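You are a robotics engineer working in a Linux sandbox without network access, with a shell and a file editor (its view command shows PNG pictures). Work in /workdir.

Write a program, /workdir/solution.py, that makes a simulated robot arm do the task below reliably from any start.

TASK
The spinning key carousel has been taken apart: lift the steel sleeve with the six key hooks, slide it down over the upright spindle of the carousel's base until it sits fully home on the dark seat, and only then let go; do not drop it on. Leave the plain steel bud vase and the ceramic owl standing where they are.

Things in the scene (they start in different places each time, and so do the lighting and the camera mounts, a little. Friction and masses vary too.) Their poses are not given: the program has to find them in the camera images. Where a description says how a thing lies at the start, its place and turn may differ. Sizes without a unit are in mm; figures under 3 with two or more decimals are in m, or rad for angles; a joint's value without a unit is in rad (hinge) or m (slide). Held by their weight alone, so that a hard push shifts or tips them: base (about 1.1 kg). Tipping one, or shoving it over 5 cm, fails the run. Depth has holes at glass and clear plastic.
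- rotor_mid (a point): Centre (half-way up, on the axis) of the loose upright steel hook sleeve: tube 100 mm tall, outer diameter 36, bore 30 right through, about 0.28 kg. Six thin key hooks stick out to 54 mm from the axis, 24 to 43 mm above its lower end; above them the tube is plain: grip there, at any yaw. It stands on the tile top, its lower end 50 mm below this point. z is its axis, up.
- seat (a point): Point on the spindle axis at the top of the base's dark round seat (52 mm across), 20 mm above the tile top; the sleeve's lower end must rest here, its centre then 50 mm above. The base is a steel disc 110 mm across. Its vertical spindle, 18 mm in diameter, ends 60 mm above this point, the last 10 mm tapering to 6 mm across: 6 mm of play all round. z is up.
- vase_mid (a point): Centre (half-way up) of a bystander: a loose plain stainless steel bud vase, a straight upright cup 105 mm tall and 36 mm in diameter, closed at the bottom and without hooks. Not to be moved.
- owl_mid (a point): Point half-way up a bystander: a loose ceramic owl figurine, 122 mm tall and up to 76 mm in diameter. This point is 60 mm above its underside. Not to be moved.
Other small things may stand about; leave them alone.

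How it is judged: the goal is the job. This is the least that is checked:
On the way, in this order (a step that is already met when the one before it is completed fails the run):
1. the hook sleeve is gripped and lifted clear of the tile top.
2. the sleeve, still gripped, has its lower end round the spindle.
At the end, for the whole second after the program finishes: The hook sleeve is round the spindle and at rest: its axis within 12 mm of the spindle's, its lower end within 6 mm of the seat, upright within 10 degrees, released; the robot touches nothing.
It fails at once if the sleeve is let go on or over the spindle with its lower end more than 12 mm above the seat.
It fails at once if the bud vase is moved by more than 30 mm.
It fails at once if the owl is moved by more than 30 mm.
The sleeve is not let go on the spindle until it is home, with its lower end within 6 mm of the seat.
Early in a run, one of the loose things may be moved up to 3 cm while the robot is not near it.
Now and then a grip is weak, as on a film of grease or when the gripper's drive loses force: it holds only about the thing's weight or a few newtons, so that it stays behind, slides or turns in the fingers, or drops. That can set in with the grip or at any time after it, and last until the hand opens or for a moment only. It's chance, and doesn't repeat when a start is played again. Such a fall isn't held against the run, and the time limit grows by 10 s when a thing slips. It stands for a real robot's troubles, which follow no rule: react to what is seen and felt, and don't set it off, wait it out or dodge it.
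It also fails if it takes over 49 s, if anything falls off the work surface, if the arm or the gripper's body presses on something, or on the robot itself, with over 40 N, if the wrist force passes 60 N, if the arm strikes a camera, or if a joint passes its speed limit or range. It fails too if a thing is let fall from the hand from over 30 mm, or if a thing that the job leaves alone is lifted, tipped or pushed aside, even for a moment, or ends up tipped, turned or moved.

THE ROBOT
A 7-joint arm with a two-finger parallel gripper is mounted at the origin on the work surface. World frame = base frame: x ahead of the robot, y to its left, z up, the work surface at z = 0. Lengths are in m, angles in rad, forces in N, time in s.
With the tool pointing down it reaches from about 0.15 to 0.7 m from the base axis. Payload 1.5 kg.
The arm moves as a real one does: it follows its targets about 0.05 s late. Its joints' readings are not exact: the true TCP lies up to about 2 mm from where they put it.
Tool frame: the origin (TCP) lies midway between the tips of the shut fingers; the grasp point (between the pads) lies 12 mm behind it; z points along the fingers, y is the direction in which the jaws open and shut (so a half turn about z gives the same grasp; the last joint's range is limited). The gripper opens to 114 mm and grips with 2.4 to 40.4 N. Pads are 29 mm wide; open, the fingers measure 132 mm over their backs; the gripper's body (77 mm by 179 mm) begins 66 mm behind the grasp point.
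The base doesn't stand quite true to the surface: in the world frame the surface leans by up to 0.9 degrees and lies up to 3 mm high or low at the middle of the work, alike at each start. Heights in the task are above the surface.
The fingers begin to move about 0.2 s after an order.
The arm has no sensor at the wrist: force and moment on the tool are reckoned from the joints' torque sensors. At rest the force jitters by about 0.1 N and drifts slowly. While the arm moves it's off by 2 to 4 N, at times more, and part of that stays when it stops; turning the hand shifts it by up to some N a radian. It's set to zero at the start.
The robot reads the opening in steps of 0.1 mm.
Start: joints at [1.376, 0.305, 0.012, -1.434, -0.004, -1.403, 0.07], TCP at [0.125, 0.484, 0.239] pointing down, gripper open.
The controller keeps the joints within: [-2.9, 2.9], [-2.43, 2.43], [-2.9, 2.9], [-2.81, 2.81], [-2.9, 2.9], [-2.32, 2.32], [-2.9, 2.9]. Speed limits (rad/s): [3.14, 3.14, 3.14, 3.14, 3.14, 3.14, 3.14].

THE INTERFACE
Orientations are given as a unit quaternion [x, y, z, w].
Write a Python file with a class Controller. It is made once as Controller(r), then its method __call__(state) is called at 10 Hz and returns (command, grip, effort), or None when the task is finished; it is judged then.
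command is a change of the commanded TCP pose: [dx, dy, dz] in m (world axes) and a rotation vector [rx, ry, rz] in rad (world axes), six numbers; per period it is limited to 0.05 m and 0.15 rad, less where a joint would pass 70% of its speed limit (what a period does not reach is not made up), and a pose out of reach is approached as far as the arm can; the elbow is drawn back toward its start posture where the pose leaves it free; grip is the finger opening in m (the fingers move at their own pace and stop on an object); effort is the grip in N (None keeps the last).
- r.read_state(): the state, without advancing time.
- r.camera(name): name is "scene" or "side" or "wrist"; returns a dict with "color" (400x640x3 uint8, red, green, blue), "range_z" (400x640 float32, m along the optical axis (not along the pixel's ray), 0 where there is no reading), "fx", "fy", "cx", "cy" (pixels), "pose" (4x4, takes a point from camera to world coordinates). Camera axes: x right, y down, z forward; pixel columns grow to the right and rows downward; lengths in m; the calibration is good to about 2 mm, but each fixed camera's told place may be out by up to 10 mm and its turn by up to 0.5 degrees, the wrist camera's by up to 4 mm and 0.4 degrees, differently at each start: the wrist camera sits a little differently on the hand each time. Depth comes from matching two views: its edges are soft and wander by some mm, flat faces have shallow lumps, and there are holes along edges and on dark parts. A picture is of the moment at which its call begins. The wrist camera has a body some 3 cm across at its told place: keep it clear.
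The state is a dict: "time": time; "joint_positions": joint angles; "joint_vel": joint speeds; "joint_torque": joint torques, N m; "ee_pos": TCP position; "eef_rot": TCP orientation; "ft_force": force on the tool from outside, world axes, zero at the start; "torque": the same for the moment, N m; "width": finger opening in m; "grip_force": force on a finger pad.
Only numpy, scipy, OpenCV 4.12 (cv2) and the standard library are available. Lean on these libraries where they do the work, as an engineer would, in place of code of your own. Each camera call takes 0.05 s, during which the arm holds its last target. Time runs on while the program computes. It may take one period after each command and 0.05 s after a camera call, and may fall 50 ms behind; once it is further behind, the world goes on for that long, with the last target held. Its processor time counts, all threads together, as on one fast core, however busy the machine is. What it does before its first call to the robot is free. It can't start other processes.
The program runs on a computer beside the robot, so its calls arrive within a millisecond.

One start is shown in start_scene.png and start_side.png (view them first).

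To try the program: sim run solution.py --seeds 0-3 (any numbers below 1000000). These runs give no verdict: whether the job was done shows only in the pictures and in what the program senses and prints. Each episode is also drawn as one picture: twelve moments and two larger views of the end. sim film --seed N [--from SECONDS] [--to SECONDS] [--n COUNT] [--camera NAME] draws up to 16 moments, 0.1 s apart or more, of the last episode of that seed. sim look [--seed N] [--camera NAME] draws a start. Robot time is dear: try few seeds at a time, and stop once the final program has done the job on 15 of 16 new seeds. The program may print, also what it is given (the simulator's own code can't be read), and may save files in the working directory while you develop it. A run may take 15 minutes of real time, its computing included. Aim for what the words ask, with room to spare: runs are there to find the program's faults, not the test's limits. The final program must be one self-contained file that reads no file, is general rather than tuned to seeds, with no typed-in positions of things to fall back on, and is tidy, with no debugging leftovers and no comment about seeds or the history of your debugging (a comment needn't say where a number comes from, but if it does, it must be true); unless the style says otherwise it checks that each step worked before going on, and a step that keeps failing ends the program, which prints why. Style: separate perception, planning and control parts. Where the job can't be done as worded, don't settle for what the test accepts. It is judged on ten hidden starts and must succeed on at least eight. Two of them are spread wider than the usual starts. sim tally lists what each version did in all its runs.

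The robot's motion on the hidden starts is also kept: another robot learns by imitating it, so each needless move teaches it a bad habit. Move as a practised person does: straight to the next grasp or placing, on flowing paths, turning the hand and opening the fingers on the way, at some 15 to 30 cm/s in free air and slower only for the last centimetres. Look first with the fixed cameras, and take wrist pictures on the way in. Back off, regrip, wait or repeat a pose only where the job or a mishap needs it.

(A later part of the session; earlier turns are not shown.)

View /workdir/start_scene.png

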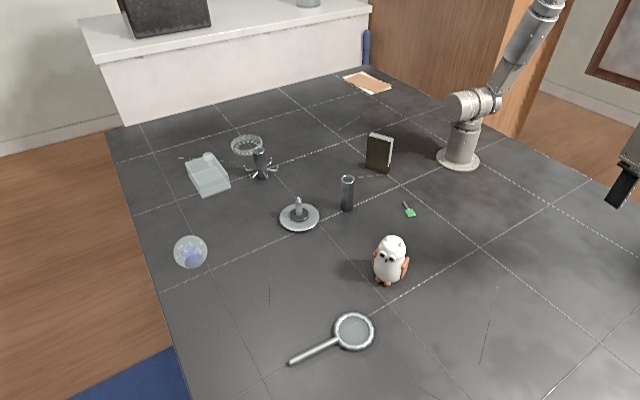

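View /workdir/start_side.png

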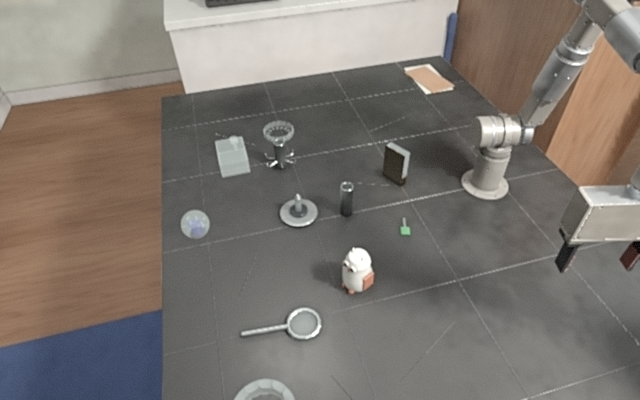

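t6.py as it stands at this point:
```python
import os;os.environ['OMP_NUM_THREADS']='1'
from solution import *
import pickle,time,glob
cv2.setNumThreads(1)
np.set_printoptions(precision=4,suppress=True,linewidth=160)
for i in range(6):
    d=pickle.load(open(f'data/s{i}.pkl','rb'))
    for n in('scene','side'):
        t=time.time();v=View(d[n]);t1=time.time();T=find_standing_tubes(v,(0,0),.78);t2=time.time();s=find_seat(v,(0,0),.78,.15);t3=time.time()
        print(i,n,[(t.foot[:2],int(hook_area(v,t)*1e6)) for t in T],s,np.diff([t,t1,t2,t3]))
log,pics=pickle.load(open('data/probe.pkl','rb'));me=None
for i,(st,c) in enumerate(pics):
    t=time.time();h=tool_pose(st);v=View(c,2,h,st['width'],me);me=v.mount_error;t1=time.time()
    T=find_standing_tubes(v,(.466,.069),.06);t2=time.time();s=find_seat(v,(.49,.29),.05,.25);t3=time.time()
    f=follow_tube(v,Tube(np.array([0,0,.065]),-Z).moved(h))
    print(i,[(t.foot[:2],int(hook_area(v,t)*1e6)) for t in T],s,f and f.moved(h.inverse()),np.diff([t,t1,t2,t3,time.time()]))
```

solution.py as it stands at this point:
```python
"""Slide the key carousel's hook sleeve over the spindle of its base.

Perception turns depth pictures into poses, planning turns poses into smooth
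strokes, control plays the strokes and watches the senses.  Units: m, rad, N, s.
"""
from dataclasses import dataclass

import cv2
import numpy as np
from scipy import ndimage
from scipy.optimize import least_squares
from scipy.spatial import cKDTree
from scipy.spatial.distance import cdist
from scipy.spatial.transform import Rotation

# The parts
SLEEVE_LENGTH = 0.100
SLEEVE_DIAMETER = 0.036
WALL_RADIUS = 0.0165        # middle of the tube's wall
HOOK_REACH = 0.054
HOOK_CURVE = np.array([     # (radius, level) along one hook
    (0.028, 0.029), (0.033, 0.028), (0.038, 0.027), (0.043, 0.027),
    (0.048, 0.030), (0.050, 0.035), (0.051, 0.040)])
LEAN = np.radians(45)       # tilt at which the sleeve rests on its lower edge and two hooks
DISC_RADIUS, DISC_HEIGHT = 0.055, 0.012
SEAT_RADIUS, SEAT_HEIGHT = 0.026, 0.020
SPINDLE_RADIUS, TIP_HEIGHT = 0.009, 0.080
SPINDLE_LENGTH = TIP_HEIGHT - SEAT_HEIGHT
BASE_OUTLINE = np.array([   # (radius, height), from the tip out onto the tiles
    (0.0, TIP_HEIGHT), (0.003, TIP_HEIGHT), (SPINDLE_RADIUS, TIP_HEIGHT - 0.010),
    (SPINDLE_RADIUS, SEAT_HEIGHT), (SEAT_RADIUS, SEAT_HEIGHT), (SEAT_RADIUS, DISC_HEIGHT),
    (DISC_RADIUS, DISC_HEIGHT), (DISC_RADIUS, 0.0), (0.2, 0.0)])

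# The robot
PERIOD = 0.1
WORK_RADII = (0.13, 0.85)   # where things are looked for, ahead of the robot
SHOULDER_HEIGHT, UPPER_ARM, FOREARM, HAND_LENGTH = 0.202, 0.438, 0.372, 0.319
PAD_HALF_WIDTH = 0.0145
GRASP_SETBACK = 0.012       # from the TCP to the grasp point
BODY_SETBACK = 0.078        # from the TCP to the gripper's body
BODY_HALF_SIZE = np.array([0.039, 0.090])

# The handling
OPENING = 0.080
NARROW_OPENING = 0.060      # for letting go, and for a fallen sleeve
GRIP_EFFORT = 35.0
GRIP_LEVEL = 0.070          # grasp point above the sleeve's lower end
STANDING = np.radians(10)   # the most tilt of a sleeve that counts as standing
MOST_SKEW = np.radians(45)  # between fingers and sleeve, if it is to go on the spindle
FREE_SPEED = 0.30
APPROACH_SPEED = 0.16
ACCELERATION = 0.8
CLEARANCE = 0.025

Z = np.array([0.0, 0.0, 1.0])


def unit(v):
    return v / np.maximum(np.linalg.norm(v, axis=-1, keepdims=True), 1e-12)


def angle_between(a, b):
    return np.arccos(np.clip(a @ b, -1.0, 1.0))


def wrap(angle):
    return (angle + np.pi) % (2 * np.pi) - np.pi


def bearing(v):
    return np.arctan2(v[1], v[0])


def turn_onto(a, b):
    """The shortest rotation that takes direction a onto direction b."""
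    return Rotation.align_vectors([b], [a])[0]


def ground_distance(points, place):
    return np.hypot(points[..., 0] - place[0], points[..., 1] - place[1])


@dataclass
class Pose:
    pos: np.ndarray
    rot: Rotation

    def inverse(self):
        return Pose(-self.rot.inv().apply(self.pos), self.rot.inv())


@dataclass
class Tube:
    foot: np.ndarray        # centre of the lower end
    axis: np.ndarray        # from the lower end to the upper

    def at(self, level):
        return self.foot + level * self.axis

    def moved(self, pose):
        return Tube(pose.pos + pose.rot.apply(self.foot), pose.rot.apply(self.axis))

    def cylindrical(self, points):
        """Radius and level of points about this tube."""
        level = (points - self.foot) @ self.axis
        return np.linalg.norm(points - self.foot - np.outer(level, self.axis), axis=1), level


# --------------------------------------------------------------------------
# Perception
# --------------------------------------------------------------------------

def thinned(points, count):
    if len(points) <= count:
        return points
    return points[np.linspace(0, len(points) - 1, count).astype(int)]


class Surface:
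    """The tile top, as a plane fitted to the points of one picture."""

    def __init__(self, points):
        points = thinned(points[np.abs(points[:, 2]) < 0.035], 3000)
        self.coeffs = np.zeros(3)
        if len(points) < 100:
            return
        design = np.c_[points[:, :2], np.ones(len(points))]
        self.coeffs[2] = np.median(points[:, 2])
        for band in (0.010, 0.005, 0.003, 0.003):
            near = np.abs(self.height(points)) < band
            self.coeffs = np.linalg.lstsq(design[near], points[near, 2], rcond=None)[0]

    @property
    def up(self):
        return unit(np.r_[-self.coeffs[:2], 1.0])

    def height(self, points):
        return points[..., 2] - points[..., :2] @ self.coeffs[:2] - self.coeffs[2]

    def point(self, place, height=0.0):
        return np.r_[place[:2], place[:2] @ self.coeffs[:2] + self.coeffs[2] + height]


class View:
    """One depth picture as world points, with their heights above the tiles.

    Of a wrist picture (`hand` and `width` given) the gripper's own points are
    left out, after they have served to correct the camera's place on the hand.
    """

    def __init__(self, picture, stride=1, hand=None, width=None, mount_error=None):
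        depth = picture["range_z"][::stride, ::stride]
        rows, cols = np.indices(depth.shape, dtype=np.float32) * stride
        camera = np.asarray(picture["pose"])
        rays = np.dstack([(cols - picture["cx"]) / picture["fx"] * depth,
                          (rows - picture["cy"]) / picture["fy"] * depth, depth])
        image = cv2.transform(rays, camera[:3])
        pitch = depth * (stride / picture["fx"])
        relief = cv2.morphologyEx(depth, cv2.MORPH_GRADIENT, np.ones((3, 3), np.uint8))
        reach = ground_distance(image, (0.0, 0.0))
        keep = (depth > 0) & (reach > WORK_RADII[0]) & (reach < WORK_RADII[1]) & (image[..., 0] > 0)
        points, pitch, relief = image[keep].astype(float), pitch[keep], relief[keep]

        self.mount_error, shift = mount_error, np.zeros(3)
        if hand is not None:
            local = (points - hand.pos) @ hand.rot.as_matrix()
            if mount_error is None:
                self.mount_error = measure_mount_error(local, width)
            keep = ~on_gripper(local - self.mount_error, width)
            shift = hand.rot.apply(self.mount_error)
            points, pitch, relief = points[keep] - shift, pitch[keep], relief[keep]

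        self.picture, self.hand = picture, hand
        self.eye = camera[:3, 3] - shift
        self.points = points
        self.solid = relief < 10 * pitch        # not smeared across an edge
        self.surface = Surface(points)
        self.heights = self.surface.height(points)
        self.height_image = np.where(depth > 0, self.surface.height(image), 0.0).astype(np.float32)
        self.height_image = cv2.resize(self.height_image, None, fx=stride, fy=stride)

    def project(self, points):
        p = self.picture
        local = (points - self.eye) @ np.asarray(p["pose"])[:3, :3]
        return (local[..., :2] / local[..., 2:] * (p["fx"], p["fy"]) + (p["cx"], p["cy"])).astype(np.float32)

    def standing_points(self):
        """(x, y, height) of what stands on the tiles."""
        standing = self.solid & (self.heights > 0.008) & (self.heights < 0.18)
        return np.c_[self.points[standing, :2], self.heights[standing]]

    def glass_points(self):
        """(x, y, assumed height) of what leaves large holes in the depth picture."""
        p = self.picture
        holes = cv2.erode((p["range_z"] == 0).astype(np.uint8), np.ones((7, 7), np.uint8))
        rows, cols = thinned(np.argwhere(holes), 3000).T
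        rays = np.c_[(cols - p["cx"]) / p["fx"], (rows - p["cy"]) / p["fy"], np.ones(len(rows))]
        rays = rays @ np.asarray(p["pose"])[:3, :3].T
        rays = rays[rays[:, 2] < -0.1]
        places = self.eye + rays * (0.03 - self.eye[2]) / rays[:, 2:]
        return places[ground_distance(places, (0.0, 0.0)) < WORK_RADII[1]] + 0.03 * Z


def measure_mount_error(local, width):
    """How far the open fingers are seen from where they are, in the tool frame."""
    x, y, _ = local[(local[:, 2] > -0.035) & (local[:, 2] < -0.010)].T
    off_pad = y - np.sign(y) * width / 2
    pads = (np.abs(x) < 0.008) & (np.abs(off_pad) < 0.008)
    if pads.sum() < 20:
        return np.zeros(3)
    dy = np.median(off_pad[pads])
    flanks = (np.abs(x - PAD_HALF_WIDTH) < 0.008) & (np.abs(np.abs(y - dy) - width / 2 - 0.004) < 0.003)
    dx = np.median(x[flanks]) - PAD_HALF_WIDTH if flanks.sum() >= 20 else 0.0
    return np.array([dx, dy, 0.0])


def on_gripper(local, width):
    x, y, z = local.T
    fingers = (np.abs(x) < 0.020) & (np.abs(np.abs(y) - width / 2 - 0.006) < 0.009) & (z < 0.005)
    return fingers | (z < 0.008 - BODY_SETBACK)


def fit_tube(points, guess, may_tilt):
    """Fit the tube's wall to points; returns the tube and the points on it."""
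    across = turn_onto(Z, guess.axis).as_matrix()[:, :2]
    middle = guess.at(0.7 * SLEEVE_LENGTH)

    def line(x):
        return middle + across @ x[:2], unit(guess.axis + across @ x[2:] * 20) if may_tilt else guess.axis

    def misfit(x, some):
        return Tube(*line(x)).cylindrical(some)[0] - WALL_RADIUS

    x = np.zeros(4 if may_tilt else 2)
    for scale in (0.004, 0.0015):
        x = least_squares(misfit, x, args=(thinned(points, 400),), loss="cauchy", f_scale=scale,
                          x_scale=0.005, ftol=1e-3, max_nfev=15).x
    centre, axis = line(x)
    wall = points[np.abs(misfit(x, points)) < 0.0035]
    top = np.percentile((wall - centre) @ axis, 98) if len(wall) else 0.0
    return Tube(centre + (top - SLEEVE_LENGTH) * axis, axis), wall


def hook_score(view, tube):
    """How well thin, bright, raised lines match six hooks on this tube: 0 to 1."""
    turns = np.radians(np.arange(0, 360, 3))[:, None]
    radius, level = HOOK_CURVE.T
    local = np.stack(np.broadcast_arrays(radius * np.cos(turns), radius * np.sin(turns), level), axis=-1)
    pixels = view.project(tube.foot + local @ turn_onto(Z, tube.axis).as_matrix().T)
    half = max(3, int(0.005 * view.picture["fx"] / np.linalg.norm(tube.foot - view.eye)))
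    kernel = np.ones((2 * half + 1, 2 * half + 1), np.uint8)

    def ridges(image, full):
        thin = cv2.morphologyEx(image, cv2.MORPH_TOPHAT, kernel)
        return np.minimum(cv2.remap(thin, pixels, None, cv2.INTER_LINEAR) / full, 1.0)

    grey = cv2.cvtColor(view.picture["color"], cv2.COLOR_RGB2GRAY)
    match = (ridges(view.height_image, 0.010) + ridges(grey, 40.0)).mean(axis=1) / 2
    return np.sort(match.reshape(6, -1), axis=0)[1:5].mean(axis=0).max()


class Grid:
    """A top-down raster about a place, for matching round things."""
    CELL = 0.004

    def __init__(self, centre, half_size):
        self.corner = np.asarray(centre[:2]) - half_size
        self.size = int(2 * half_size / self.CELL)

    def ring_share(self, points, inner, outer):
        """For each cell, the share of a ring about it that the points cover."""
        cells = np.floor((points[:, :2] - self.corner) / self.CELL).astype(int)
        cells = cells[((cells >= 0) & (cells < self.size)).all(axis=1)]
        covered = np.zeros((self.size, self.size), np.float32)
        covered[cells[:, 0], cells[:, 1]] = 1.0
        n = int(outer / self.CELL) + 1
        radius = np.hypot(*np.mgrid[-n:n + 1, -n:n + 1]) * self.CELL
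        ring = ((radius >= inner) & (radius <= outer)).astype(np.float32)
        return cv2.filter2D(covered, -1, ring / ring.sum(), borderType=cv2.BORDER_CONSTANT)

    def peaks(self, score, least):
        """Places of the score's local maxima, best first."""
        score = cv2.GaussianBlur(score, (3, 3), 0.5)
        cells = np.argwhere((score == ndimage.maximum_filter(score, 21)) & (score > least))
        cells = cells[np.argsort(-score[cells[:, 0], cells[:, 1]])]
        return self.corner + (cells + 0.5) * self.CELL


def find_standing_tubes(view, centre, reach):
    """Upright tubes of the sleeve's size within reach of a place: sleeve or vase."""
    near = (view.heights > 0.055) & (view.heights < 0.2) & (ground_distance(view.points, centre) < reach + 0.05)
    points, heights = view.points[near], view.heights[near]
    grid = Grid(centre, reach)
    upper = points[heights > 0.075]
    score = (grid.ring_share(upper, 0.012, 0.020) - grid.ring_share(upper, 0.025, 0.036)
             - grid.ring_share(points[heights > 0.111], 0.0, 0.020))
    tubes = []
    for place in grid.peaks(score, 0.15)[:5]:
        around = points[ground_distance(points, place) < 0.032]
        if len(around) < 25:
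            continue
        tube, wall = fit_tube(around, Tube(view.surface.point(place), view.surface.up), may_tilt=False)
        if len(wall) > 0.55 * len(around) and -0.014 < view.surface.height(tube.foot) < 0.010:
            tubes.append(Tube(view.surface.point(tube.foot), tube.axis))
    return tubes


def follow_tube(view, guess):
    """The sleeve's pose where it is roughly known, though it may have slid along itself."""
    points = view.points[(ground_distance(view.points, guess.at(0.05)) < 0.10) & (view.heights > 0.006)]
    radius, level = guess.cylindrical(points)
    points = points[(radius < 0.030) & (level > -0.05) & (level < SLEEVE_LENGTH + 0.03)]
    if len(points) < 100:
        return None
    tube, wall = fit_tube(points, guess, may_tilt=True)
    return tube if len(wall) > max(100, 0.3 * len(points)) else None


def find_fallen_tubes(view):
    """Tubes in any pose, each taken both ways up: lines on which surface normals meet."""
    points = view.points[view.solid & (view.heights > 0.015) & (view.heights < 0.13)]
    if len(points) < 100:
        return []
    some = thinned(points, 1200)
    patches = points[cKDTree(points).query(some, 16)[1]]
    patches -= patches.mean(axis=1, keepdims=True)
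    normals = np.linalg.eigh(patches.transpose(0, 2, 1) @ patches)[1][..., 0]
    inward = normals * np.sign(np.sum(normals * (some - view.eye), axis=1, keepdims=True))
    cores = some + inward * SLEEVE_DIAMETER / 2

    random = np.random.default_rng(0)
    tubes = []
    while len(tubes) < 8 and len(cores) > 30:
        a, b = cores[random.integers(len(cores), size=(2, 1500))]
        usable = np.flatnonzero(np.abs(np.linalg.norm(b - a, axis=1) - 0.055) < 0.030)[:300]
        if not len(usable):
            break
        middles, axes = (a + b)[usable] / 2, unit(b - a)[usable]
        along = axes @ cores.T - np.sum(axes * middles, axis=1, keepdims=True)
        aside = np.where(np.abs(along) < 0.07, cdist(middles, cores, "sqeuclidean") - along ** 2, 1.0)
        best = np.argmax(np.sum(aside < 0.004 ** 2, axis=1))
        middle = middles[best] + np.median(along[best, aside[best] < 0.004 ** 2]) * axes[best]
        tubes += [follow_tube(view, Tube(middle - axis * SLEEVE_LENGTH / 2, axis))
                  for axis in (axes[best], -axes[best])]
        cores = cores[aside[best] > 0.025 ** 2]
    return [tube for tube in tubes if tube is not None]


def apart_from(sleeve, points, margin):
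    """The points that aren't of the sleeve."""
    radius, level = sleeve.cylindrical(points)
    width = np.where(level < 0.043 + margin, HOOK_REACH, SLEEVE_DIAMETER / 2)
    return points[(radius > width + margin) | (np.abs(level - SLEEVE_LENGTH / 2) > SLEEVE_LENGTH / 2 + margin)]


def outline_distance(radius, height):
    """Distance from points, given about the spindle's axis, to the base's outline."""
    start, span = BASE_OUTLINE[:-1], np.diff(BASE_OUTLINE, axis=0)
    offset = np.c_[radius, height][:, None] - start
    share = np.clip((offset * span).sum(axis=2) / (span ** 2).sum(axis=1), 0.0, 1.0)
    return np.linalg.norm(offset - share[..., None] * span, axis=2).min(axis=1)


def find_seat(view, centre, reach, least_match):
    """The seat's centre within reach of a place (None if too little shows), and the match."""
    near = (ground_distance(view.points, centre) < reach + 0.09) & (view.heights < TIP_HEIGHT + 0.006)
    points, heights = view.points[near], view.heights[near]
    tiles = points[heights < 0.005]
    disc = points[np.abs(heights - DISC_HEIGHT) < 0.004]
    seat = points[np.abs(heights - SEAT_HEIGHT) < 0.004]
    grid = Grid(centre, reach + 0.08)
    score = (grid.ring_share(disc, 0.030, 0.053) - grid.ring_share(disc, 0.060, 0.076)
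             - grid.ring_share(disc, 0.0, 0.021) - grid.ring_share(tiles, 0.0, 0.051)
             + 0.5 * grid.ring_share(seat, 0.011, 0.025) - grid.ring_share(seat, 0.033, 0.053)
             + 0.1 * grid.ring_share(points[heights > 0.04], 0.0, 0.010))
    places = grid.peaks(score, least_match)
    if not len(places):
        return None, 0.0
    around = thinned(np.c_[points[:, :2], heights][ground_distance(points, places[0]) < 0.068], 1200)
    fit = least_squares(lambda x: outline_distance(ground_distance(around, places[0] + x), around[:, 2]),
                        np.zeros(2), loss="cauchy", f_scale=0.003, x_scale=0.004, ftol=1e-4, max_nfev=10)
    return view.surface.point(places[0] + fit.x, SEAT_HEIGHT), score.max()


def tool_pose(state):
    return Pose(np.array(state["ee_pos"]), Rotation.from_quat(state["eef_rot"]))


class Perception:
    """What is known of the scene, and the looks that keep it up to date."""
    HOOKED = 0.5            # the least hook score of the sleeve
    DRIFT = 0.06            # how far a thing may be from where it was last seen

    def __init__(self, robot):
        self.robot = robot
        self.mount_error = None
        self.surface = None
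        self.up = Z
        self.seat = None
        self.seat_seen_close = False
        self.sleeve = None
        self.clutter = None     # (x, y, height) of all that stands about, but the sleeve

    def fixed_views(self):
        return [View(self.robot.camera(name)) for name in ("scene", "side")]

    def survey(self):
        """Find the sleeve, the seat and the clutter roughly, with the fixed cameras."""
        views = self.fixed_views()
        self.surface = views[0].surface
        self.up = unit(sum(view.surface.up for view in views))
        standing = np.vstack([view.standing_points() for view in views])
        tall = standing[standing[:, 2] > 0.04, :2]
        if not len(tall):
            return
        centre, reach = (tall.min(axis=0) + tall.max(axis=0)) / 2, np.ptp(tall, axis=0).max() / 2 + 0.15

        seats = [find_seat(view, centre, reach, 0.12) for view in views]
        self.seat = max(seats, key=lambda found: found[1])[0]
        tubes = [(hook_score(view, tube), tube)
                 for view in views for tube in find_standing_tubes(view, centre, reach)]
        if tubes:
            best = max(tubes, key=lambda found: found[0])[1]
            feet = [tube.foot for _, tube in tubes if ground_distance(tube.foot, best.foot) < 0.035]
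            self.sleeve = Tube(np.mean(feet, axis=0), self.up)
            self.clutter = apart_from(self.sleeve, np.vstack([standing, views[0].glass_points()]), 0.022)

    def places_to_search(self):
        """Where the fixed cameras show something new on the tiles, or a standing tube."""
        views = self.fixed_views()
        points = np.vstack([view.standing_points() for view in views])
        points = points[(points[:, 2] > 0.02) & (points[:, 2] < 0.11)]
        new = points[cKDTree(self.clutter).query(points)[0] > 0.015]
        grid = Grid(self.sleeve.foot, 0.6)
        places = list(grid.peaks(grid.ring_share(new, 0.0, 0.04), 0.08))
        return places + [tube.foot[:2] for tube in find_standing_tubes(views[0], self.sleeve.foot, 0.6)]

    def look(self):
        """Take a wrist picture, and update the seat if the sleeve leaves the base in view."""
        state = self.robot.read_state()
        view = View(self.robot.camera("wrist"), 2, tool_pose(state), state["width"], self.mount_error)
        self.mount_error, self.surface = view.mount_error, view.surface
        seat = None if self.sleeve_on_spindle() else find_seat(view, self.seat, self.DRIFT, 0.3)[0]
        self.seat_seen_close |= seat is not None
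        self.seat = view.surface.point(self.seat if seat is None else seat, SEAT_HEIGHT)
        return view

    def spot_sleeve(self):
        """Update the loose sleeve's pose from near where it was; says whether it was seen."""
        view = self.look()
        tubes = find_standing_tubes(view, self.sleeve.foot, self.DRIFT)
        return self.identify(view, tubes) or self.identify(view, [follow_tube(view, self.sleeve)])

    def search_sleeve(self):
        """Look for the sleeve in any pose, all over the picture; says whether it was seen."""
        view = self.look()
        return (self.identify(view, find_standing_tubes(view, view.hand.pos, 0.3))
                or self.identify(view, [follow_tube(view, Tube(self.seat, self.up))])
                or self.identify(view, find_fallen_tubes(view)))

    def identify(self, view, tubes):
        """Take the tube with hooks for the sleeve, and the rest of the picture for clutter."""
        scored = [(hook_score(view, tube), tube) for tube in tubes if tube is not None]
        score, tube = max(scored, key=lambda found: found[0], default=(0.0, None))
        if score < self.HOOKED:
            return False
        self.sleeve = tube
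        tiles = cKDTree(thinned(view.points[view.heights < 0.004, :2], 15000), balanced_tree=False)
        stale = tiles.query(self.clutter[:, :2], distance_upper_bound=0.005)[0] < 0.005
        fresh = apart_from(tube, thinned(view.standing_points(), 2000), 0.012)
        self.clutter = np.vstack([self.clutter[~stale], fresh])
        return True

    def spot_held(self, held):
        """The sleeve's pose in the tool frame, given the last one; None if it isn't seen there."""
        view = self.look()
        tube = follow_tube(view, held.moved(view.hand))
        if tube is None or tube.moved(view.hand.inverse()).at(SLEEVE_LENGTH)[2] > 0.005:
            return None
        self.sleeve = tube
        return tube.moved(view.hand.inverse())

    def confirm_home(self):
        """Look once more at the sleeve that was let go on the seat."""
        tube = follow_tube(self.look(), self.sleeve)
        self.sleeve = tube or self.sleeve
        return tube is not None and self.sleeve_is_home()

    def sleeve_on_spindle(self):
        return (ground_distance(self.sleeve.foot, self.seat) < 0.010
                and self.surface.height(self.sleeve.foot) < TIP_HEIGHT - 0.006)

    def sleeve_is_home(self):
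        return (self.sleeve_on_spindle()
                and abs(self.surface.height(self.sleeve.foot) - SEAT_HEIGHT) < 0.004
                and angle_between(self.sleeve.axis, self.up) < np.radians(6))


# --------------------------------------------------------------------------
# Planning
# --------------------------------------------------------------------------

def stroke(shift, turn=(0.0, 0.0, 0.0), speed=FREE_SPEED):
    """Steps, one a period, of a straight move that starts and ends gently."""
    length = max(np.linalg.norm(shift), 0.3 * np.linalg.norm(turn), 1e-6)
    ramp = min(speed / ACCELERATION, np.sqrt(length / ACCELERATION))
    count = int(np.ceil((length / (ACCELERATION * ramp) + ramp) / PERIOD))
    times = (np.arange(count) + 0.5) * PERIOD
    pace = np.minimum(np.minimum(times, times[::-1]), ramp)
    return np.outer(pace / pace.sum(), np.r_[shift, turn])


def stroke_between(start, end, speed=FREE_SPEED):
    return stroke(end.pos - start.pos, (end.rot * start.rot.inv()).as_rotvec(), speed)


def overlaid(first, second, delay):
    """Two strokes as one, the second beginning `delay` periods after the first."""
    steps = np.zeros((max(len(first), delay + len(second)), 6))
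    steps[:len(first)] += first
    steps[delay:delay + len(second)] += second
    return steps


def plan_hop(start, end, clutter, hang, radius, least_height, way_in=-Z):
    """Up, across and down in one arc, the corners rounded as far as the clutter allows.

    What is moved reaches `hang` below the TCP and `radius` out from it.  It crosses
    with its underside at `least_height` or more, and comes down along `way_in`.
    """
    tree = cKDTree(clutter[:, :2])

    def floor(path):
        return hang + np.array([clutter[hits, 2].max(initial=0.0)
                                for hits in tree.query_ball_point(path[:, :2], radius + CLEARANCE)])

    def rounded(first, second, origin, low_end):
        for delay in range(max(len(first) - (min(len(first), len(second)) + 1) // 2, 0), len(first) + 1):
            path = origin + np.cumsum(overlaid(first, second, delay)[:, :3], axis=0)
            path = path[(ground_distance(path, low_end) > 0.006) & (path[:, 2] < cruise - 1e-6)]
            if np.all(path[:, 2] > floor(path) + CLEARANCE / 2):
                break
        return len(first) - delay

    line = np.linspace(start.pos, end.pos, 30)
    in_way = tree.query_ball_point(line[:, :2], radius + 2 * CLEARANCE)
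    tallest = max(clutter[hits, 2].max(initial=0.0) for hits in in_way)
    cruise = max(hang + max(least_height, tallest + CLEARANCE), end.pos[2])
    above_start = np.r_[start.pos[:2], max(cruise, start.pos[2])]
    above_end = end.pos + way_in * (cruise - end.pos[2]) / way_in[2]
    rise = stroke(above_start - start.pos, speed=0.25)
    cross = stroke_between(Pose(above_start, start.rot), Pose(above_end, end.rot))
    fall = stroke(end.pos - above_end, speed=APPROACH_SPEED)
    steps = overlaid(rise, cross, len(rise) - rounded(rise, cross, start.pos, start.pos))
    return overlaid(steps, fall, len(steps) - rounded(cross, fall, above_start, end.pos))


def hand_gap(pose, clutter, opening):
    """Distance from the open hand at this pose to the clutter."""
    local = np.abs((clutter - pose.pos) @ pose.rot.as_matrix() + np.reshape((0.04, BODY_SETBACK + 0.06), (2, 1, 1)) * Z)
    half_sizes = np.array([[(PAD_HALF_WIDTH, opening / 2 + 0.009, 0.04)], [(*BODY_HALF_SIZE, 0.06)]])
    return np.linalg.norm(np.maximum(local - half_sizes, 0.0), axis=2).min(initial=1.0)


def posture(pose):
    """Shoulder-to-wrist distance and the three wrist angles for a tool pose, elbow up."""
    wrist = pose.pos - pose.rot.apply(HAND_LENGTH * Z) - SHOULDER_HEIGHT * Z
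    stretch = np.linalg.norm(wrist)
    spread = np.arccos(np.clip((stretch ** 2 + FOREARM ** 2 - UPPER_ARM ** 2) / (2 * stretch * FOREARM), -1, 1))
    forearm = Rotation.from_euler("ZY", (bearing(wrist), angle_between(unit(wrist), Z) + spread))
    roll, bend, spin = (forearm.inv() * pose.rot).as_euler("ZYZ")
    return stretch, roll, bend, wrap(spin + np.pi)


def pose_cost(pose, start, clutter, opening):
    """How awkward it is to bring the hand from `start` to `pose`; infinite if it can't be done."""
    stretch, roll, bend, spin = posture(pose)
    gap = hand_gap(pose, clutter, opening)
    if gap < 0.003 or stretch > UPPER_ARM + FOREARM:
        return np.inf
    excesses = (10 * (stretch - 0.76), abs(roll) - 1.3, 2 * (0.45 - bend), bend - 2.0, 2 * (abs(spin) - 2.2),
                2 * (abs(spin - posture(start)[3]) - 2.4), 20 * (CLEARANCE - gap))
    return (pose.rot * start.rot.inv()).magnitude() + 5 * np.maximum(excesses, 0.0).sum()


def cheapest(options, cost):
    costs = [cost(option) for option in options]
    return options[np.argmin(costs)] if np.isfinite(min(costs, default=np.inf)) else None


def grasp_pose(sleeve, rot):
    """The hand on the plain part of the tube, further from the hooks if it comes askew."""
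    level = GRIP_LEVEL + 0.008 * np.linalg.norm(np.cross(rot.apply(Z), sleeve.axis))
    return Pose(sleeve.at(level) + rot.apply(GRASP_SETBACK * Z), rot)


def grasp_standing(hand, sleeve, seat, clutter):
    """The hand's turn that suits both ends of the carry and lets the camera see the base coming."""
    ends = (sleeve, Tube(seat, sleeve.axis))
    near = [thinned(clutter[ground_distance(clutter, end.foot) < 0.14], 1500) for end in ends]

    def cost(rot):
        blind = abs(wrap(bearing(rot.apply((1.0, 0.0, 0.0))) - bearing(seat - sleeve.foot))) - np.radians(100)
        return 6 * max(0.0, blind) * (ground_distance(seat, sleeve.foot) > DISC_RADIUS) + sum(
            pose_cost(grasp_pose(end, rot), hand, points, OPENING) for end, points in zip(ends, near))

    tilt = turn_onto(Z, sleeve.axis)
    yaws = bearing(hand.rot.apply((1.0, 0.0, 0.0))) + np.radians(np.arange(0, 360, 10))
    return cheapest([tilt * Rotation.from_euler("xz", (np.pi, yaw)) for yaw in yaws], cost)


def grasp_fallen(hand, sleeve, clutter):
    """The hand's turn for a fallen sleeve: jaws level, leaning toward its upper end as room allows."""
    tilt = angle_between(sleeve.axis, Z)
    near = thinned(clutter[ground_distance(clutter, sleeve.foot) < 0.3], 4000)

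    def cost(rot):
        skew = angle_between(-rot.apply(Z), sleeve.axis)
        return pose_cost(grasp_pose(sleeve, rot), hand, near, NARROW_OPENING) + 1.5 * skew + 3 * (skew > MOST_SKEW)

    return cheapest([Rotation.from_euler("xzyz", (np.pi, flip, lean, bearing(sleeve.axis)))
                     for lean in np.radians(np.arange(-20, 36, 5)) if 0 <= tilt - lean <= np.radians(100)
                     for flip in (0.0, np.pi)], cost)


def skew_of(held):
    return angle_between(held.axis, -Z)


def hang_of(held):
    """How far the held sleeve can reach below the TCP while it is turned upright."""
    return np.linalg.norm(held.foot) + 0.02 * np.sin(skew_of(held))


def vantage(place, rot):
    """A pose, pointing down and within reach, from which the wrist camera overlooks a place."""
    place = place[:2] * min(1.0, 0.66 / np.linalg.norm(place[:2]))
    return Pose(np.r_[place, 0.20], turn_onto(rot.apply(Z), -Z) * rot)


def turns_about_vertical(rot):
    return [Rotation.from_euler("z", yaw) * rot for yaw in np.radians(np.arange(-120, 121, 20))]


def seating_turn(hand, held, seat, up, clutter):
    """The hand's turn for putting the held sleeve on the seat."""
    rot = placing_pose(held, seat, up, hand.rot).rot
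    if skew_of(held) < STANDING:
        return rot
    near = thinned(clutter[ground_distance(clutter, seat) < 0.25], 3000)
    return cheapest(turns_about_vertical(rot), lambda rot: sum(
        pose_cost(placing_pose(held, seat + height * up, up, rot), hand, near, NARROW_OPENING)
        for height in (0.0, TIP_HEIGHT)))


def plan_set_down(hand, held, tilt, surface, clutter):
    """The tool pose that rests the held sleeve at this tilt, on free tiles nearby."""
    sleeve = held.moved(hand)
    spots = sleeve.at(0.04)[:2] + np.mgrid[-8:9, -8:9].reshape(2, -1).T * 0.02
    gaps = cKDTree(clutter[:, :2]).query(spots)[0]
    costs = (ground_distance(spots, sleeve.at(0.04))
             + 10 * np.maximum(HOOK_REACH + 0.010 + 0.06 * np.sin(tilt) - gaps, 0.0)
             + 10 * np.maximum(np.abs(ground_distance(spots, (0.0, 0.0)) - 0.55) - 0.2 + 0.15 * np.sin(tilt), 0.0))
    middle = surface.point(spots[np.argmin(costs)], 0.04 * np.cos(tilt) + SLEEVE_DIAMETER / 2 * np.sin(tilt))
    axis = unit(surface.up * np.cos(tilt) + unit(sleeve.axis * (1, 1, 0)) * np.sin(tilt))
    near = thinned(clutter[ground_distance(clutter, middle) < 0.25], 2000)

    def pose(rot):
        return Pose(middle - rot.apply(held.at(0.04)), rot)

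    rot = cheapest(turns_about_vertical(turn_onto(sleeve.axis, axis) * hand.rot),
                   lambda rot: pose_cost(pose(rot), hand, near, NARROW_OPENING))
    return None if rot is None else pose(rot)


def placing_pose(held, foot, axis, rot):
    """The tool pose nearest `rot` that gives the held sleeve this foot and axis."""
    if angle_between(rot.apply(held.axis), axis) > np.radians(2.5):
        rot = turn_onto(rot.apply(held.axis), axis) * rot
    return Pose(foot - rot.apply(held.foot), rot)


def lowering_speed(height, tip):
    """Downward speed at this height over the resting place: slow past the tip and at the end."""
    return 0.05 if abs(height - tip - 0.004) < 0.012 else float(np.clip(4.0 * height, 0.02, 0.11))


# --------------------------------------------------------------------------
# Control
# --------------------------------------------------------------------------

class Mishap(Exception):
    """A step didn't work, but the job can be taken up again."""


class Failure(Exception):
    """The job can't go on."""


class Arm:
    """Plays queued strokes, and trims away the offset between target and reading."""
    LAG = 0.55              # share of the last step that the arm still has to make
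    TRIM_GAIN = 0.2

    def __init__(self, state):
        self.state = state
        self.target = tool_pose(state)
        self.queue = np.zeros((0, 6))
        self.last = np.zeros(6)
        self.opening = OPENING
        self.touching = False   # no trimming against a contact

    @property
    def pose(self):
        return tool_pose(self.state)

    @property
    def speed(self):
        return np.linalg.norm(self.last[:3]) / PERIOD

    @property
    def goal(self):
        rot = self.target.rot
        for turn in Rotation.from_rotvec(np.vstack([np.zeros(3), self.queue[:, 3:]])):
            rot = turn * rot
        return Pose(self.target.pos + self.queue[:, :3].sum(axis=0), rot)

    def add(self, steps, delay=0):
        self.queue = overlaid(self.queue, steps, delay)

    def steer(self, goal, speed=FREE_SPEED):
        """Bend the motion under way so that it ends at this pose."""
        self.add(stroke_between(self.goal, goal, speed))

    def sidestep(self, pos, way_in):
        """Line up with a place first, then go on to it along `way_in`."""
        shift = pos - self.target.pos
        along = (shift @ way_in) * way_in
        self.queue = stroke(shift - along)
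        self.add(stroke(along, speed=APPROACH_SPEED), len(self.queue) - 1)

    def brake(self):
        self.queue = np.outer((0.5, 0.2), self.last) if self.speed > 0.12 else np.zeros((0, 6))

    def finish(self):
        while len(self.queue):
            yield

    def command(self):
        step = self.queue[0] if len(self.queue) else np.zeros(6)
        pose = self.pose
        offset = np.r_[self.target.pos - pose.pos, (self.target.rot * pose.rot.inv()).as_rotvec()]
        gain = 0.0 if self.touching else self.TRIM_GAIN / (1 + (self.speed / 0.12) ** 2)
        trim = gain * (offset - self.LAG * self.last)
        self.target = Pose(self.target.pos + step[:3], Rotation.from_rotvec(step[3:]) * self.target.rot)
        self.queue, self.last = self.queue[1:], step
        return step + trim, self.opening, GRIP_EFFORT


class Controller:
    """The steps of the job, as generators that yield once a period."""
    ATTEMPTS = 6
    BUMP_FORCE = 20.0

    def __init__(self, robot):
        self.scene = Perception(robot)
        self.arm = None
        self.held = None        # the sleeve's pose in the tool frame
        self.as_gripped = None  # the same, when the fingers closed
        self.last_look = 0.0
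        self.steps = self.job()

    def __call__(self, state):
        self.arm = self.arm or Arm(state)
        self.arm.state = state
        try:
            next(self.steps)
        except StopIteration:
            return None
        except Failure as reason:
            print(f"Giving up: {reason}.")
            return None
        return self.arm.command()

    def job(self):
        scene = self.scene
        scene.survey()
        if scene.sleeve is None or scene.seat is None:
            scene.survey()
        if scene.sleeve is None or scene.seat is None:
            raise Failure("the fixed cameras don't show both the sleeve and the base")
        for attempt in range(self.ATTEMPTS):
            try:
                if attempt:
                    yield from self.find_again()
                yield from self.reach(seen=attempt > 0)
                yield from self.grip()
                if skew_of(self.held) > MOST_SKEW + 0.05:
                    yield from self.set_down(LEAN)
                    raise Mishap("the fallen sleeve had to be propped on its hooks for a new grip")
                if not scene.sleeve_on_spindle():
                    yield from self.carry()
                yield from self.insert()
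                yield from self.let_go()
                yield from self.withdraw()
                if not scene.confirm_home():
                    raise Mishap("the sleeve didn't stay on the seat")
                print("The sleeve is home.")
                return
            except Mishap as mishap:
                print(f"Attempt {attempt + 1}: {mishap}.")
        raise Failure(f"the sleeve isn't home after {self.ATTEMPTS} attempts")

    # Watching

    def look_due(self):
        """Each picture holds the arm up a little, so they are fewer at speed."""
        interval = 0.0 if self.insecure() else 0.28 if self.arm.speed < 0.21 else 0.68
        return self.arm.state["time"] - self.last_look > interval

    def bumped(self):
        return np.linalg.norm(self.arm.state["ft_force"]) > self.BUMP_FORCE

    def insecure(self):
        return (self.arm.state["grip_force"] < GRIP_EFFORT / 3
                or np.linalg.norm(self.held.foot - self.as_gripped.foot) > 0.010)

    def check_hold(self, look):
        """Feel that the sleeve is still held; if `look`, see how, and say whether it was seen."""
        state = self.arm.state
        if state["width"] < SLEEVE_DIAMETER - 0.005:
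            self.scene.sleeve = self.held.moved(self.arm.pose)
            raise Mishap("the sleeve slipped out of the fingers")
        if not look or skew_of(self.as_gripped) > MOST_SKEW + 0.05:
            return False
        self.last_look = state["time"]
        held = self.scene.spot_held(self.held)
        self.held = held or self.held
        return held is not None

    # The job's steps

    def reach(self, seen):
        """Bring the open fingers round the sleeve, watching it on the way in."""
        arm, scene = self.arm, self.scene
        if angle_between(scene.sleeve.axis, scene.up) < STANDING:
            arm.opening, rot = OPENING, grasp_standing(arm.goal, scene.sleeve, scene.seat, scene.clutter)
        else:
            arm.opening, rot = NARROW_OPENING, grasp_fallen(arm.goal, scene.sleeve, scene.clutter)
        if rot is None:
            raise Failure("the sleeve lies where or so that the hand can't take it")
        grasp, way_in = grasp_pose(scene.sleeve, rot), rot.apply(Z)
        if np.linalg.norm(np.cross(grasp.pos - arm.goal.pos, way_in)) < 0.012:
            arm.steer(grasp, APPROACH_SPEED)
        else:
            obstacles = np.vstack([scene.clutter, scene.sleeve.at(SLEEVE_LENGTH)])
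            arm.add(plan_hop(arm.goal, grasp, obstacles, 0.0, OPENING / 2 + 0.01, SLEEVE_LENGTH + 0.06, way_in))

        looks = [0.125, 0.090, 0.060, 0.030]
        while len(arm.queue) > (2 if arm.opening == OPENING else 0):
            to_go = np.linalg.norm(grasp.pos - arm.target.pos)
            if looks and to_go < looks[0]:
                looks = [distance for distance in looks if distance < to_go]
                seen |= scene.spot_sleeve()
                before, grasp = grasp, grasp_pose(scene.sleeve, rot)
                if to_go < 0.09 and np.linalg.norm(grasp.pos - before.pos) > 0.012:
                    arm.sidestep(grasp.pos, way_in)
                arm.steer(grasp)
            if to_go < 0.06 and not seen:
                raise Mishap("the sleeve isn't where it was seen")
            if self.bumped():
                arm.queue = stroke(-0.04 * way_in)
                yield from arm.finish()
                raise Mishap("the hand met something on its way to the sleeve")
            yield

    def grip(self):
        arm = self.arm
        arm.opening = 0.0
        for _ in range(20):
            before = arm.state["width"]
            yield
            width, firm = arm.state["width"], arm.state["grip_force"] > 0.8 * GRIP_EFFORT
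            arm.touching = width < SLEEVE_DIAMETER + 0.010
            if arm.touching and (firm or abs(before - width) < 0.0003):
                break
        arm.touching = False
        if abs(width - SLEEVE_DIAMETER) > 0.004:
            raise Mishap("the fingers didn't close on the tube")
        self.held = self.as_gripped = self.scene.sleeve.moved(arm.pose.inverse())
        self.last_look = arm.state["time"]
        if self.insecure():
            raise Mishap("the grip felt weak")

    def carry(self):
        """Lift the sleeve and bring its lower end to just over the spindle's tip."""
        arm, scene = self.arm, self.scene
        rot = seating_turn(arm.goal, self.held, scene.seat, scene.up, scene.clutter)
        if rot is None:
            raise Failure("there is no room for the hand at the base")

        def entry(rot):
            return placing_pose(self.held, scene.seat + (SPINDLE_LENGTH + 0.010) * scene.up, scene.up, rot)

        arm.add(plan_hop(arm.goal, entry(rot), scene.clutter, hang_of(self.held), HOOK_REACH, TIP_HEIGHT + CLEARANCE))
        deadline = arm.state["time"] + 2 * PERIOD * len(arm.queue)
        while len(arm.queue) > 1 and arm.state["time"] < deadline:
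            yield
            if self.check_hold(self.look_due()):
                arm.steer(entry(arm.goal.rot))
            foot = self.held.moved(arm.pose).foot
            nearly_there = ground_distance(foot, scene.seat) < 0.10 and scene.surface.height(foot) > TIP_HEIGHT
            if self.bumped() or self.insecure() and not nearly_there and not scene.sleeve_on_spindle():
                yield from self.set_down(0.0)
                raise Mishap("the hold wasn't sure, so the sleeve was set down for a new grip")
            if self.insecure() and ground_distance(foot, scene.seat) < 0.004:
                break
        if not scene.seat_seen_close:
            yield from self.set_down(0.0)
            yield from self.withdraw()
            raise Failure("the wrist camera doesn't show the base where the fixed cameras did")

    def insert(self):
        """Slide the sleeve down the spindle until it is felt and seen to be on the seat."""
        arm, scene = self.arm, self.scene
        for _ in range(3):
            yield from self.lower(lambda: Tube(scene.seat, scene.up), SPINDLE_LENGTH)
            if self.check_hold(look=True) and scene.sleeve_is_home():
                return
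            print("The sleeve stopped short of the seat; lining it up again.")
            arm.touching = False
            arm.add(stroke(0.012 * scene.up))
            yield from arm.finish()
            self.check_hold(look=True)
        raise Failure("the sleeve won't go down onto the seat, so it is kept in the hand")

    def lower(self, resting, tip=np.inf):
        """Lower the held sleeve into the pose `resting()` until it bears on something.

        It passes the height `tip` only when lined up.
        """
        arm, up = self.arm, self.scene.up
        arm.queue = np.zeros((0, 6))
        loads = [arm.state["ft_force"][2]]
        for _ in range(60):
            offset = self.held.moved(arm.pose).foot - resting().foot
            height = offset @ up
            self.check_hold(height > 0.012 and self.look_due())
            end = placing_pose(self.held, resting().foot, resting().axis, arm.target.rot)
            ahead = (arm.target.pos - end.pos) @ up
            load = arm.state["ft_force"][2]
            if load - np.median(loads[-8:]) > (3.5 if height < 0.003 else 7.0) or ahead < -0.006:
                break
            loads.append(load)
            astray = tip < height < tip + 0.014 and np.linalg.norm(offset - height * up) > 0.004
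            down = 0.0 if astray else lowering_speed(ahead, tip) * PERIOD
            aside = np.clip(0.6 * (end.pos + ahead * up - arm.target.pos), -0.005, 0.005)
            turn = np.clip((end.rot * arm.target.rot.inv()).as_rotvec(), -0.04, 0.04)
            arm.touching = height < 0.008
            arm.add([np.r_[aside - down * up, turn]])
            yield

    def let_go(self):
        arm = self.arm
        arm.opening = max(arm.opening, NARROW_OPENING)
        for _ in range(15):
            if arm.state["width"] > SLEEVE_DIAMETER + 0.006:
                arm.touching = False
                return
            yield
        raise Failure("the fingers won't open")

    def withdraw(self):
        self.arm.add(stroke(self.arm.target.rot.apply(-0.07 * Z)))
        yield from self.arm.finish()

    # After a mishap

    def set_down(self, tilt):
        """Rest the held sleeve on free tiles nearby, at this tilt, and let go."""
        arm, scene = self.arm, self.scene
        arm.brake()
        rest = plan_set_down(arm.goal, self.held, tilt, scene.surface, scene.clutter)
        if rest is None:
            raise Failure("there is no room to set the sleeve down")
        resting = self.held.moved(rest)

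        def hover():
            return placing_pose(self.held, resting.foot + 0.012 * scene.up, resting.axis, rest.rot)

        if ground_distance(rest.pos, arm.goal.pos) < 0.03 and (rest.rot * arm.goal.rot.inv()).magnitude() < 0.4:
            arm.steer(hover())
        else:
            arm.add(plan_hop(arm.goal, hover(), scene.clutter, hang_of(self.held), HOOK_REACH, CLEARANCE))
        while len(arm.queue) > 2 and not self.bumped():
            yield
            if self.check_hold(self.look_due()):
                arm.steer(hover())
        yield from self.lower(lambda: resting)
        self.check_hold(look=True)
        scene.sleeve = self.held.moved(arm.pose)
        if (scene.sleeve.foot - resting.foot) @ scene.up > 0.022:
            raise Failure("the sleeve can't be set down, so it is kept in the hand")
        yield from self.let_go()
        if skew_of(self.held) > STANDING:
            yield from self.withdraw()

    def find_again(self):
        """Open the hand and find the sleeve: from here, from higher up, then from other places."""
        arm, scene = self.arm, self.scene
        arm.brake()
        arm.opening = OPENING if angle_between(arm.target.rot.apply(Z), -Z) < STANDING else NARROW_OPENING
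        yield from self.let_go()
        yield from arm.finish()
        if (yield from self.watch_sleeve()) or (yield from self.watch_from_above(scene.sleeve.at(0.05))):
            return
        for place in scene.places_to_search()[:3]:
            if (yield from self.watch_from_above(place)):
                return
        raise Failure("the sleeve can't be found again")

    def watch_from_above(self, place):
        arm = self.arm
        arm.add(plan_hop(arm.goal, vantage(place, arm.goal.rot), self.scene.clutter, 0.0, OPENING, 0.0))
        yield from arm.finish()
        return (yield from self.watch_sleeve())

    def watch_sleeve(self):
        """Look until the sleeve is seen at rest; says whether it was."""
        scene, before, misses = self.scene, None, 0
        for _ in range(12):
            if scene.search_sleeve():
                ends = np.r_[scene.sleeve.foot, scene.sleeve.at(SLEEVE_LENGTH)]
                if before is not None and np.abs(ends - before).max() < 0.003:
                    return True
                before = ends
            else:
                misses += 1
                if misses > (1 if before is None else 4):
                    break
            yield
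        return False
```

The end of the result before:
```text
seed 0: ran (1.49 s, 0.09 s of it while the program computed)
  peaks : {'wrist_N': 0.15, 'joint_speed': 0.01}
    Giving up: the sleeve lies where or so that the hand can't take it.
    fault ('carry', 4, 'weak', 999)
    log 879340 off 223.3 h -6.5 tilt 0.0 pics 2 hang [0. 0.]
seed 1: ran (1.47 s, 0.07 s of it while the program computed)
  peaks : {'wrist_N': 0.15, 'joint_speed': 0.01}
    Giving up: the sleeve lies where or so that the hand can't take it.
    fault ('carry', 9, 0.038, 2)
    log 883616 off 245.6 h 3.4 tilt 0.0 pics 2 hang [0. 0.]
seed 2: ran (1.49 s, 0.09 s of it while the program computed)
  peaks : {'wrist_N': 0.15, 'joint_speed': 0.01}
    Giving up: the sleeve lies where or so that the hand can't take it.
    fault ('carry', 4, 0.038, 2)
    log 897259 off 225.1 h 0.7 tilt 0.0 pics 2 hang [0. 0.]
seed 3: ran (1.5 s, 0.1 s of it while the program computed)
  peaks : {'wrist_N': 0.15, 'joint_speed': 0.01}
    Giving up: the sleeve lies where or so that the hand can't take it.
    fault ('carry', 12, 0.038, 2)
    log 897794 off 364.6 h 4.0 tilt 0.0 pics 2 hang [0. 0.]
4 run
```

```bash
cd /workdir; cat > ed.py <<'E'
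s=open('solution.py').read()
def rep(a,b):
    global s
    assert s.count(a)==1,(s.count(a),a)
    s=s.replace(a,b); open('solution.py','w').write(s)
def between(a,b,new):
    global s
    i=s.index(a);j=s.index(b,i) if b else len(s)
    s=s[:i]+new+s[j:]; open('solution.py','w').write(s)
E
python3 - <<'E'
from ed import *
between('def hand_gap','def posture','''def clutter_around(sleeve, clutter, reach):
    """The clutter that the hand might meet when it holds the sleeve in this pose."""
    return apart_from(sleeve, thinned(clutter[ground_distance(clutter, sleeve.foot) < reach], 2500), 0.015)


def hand_gap(pose, clutter, opening):
    """Distance from the open hand at this pose to the clutter."""
    local = (clutter - pose.pos) @ pose.rot.as_matrix()
    boxes = ((BODY_SETBACK / 2, (PAD_HALF_WIDTH, opening / 2 + 0.009, BODY_SETBACK / 2)),
             (BODY_SETBACK + 0.06, (*BODY_HALF_SIZE, 0.06)))
    return min(np.linalg.norm(np.maximum(np.abs(local + setback * Z) - half, 0.0), axis=1).min(initial=1.0)
               for setback, half in boxes)


''')
rep("[thinned(clutter[ground_distance(clutter, end.foot) < 0.14], 1500) for end in ends]","[clutter_around(end, clutter, 0.13) for end in ends]")
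rep("thinned(clutter[ground_distance(clutter, sleeve.foot) < 0.3], 4000)","clutter_around(sleeve, clutter, 0.3)")
rep("thinned(clutter[ground_distance(clutter, seat) < 0.25], 3000)","clutter_around(Tube(seat, up), clutter, 0.25)")
rep("thinned(clutter[ground_distance(clutter, middle) < 0.25], 2000)","clutter_around(Tube(middle - 0.04 * axis, axis), clutter, 0.25)")
rep('''        fresh = apart_from(tube, thinned(view.standing_points(), 2000), 0.012)
        self.clutter = np.vstack([self.clutter[~stale], fresh])
''','''        fresh = thinned(view.standing_points(), 2000)
        self.clutter = apart_from(tube, np.vstack([self.clutter[~stale], fresh]), 0.012)
''')
E
cat > t9.py <<'E'
from solution import *
import pickle,time
np.set_printoptions(precision=3,suppress=True,linewidth=160)
class R:
    def camera(s,n): return d[n]
for i in range(20):
    d=pickle.load(open(f'data/s{i}.pkl','rb'));t=time.process_time();p=Perception(R());p.survey();t1=time.process_time();h=tool_pose(d['state'])
    rot=grasp_standing(h,p.sleeve,p.seat,p.clutter);g=grasp_pose(p.sleeve,rot);t2=time.process_time()
    ends=(p.sleeve,Tube(p.seat,p.up))
    print(i,p.sleeve.foot,p.seat,'yaw %.0f carry %.0f'%(np.degrees(bearing(rot.apply([1,0,0]))),np.degrees(bearing(p.seat-p.sleeve.foot))),np.array([hand_gap(grasp_pose(e,rot),clutter_around(e,p.clutter,.13),OPENING) for e in ends]),np.array(posture(g)),np.array([find_seat(v,(.5,0),.5,.1)[1] for v in p.fixed_views()]),np.diff([t,t1,t2]))
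print(posture(h))
E
python3 t9.py
```

```text
0 [ 0.465  0.068 -0.001] [0.487 0.29  0.01 ] yaw 76 carry 85 [0.054 0.083] [ 0.506 -0.007  0.932 -1.168] [1.19  1.246] [0.216 0.019]
1 [ 0.643 -0.152 -0.005] [0.553 0.077 0.01 ] yaw 76 carry 112 [0.035 0.078] [ 0.683 -0.013  1.206 -1.543] [1.177 1.046] [0.148 0.019]
2 [ 0.618  0.028 -0.009] [0.592 0.251 0.009] yaw 76 carry 97 [0.032 0.061] [ 0.641 -0.008  1.11  -1.271] [1.304 1.099] [0.171 0.017]
3 [ 0.617  0.022 -0.001] [0.4   0.315 0.011] yaw 76 carry 127 [0.056 0.08 ] [ 0.643 -0.02   1.131 -1.267] [1.279 1.12 ] [0.18  0.016]
4 [ 0.665 -0.064 -0.003] [ 0.551 -0.071  0.026] yaw 86 carry -176 [0.049 0.073] [ 0.693 -0.012  1.235 -1.584] [1.038 0.708] [0.16  0.016]
5 [ 0.426  0.304 -0.002] [ 0.415 -0.157  0.028] yaw 6 carry -91 [0.07  0.073] [ 0.556 -0.008  0.995  0.527] [0.794 0.576] [0.146 0.015]
6 [ 0.522  0.279 -0.005] [0.526 0.106 0.017] yaw 6 carry -89 [0.066 0.06 ] [ 0.621 -0.016  1.092  0.405] [1.264 1.109] [0.171 0.02 ]
7 [ 0.657  0.203 -0.002] [ 0.637 -0.082  0.021] yaw 6 carry -94 [0.041 0.032] [ 0.711 -0.013  1.275  0.208] [1.128 0.927] [0.159 0.017]
8 [ 0.413  0.191 -0.007] [0.509 0.049 0.018] yaw 46 carry -56 [0.063 0.046] [ 0.488 -0.004  0.892 -0.362] [1.159 0.999] [0.129 0.017]
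9 [ 0.411  0.243 -0.002] [0.693 0.059 0.016] yaw 66 carry -33 [0.049 0.082] [ 0.512 -0.007  0.937 -0.606] [1.262 0.94 ] [0.163 0.014]
10 [ 0.52  -0.056  0.002] [0.588 0.061 0.015] yaw 76 carry 60 [0.061 0.07 ] [ 0.553 -0.019  0.988 -1.409] [1.187 1.014] [0.167 0.014]
11 [ 0.561 -0.032 -0.002] [0.474 0.255 0.016] yaw 76 carry 107 [0.03  0.078] [ 0.59  -0.01   1.038 -1.369] [1.264 1.169] [0.157 0.015]
12 [ 0.519  0.236 -0.001] [0.588 0.082 0.018] yaw 36 carry -66 [0.079 0.064] [ 0.601 -0.01   1.065 -0.187] [1.189 0.894] [0.157 0.014]
13 [ 0.547 -0.071  0.001] [0.665 0.052 0.017] yaw 76 carry 46 [0.069 0.079] [ 0.581 -0.016  1.032 -1.435] [1.21  1.061] [0.166 0.014]
14 [ 0.615  0.071 -0.004] [0.588 0.306 0.013] yaw 76 carry 97 [0.058 0.073] [ 0.644 -0.011  1.127 -1.198] [1.309 1.2  ] [0.183 0.016]
15 [ 0.672 -0.101  0.003] [ 0.472 -0.16   0.024] yaw 96 carry -164 [0.066 0.073] [ 0.703 -0.016  1.261 -1.807] [0.753 0.589] [0.15  0.015]
16 [ 0.433  0.036 -0.006] [0.595 0.112 0.009] yaw 76 carry 25 [0.052 0.037] [ 0.468 -0.012  0.873 -1.224] [1.219 1.081] [0.133 0.016]
17 [ 0.594 -0.136 -0.006] [0.517 0.086 0.007] yaw 76 carry 109 [0.049 0.059] [ 0.632 -0.013  1.099 -1.535] [1.107 0.821] [0.143 0.017]
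18 [ 0.561 -0.119 -0.009] [0.507 0.078 0.01 ] yaw 76 carry 105 [0.079 0.101] [ 0.598 -0.01   1.036 -1.521] [1.174 1.045] [0.146 0.015]
19 [ 0.685  0.035 -0.002] [0.542 0.039 0.02 ] yaw 76 carry 178 [0.049 0.072] [ 0.71  -0.013  1.274 -1.261] [1.107 0.956] [0.176 0.018]
(np.float64(0.6121927186774516), np.float64(0.005254413008118464), np.float64(1.404542080606457), np.float64(-0.002412343909750092))
```

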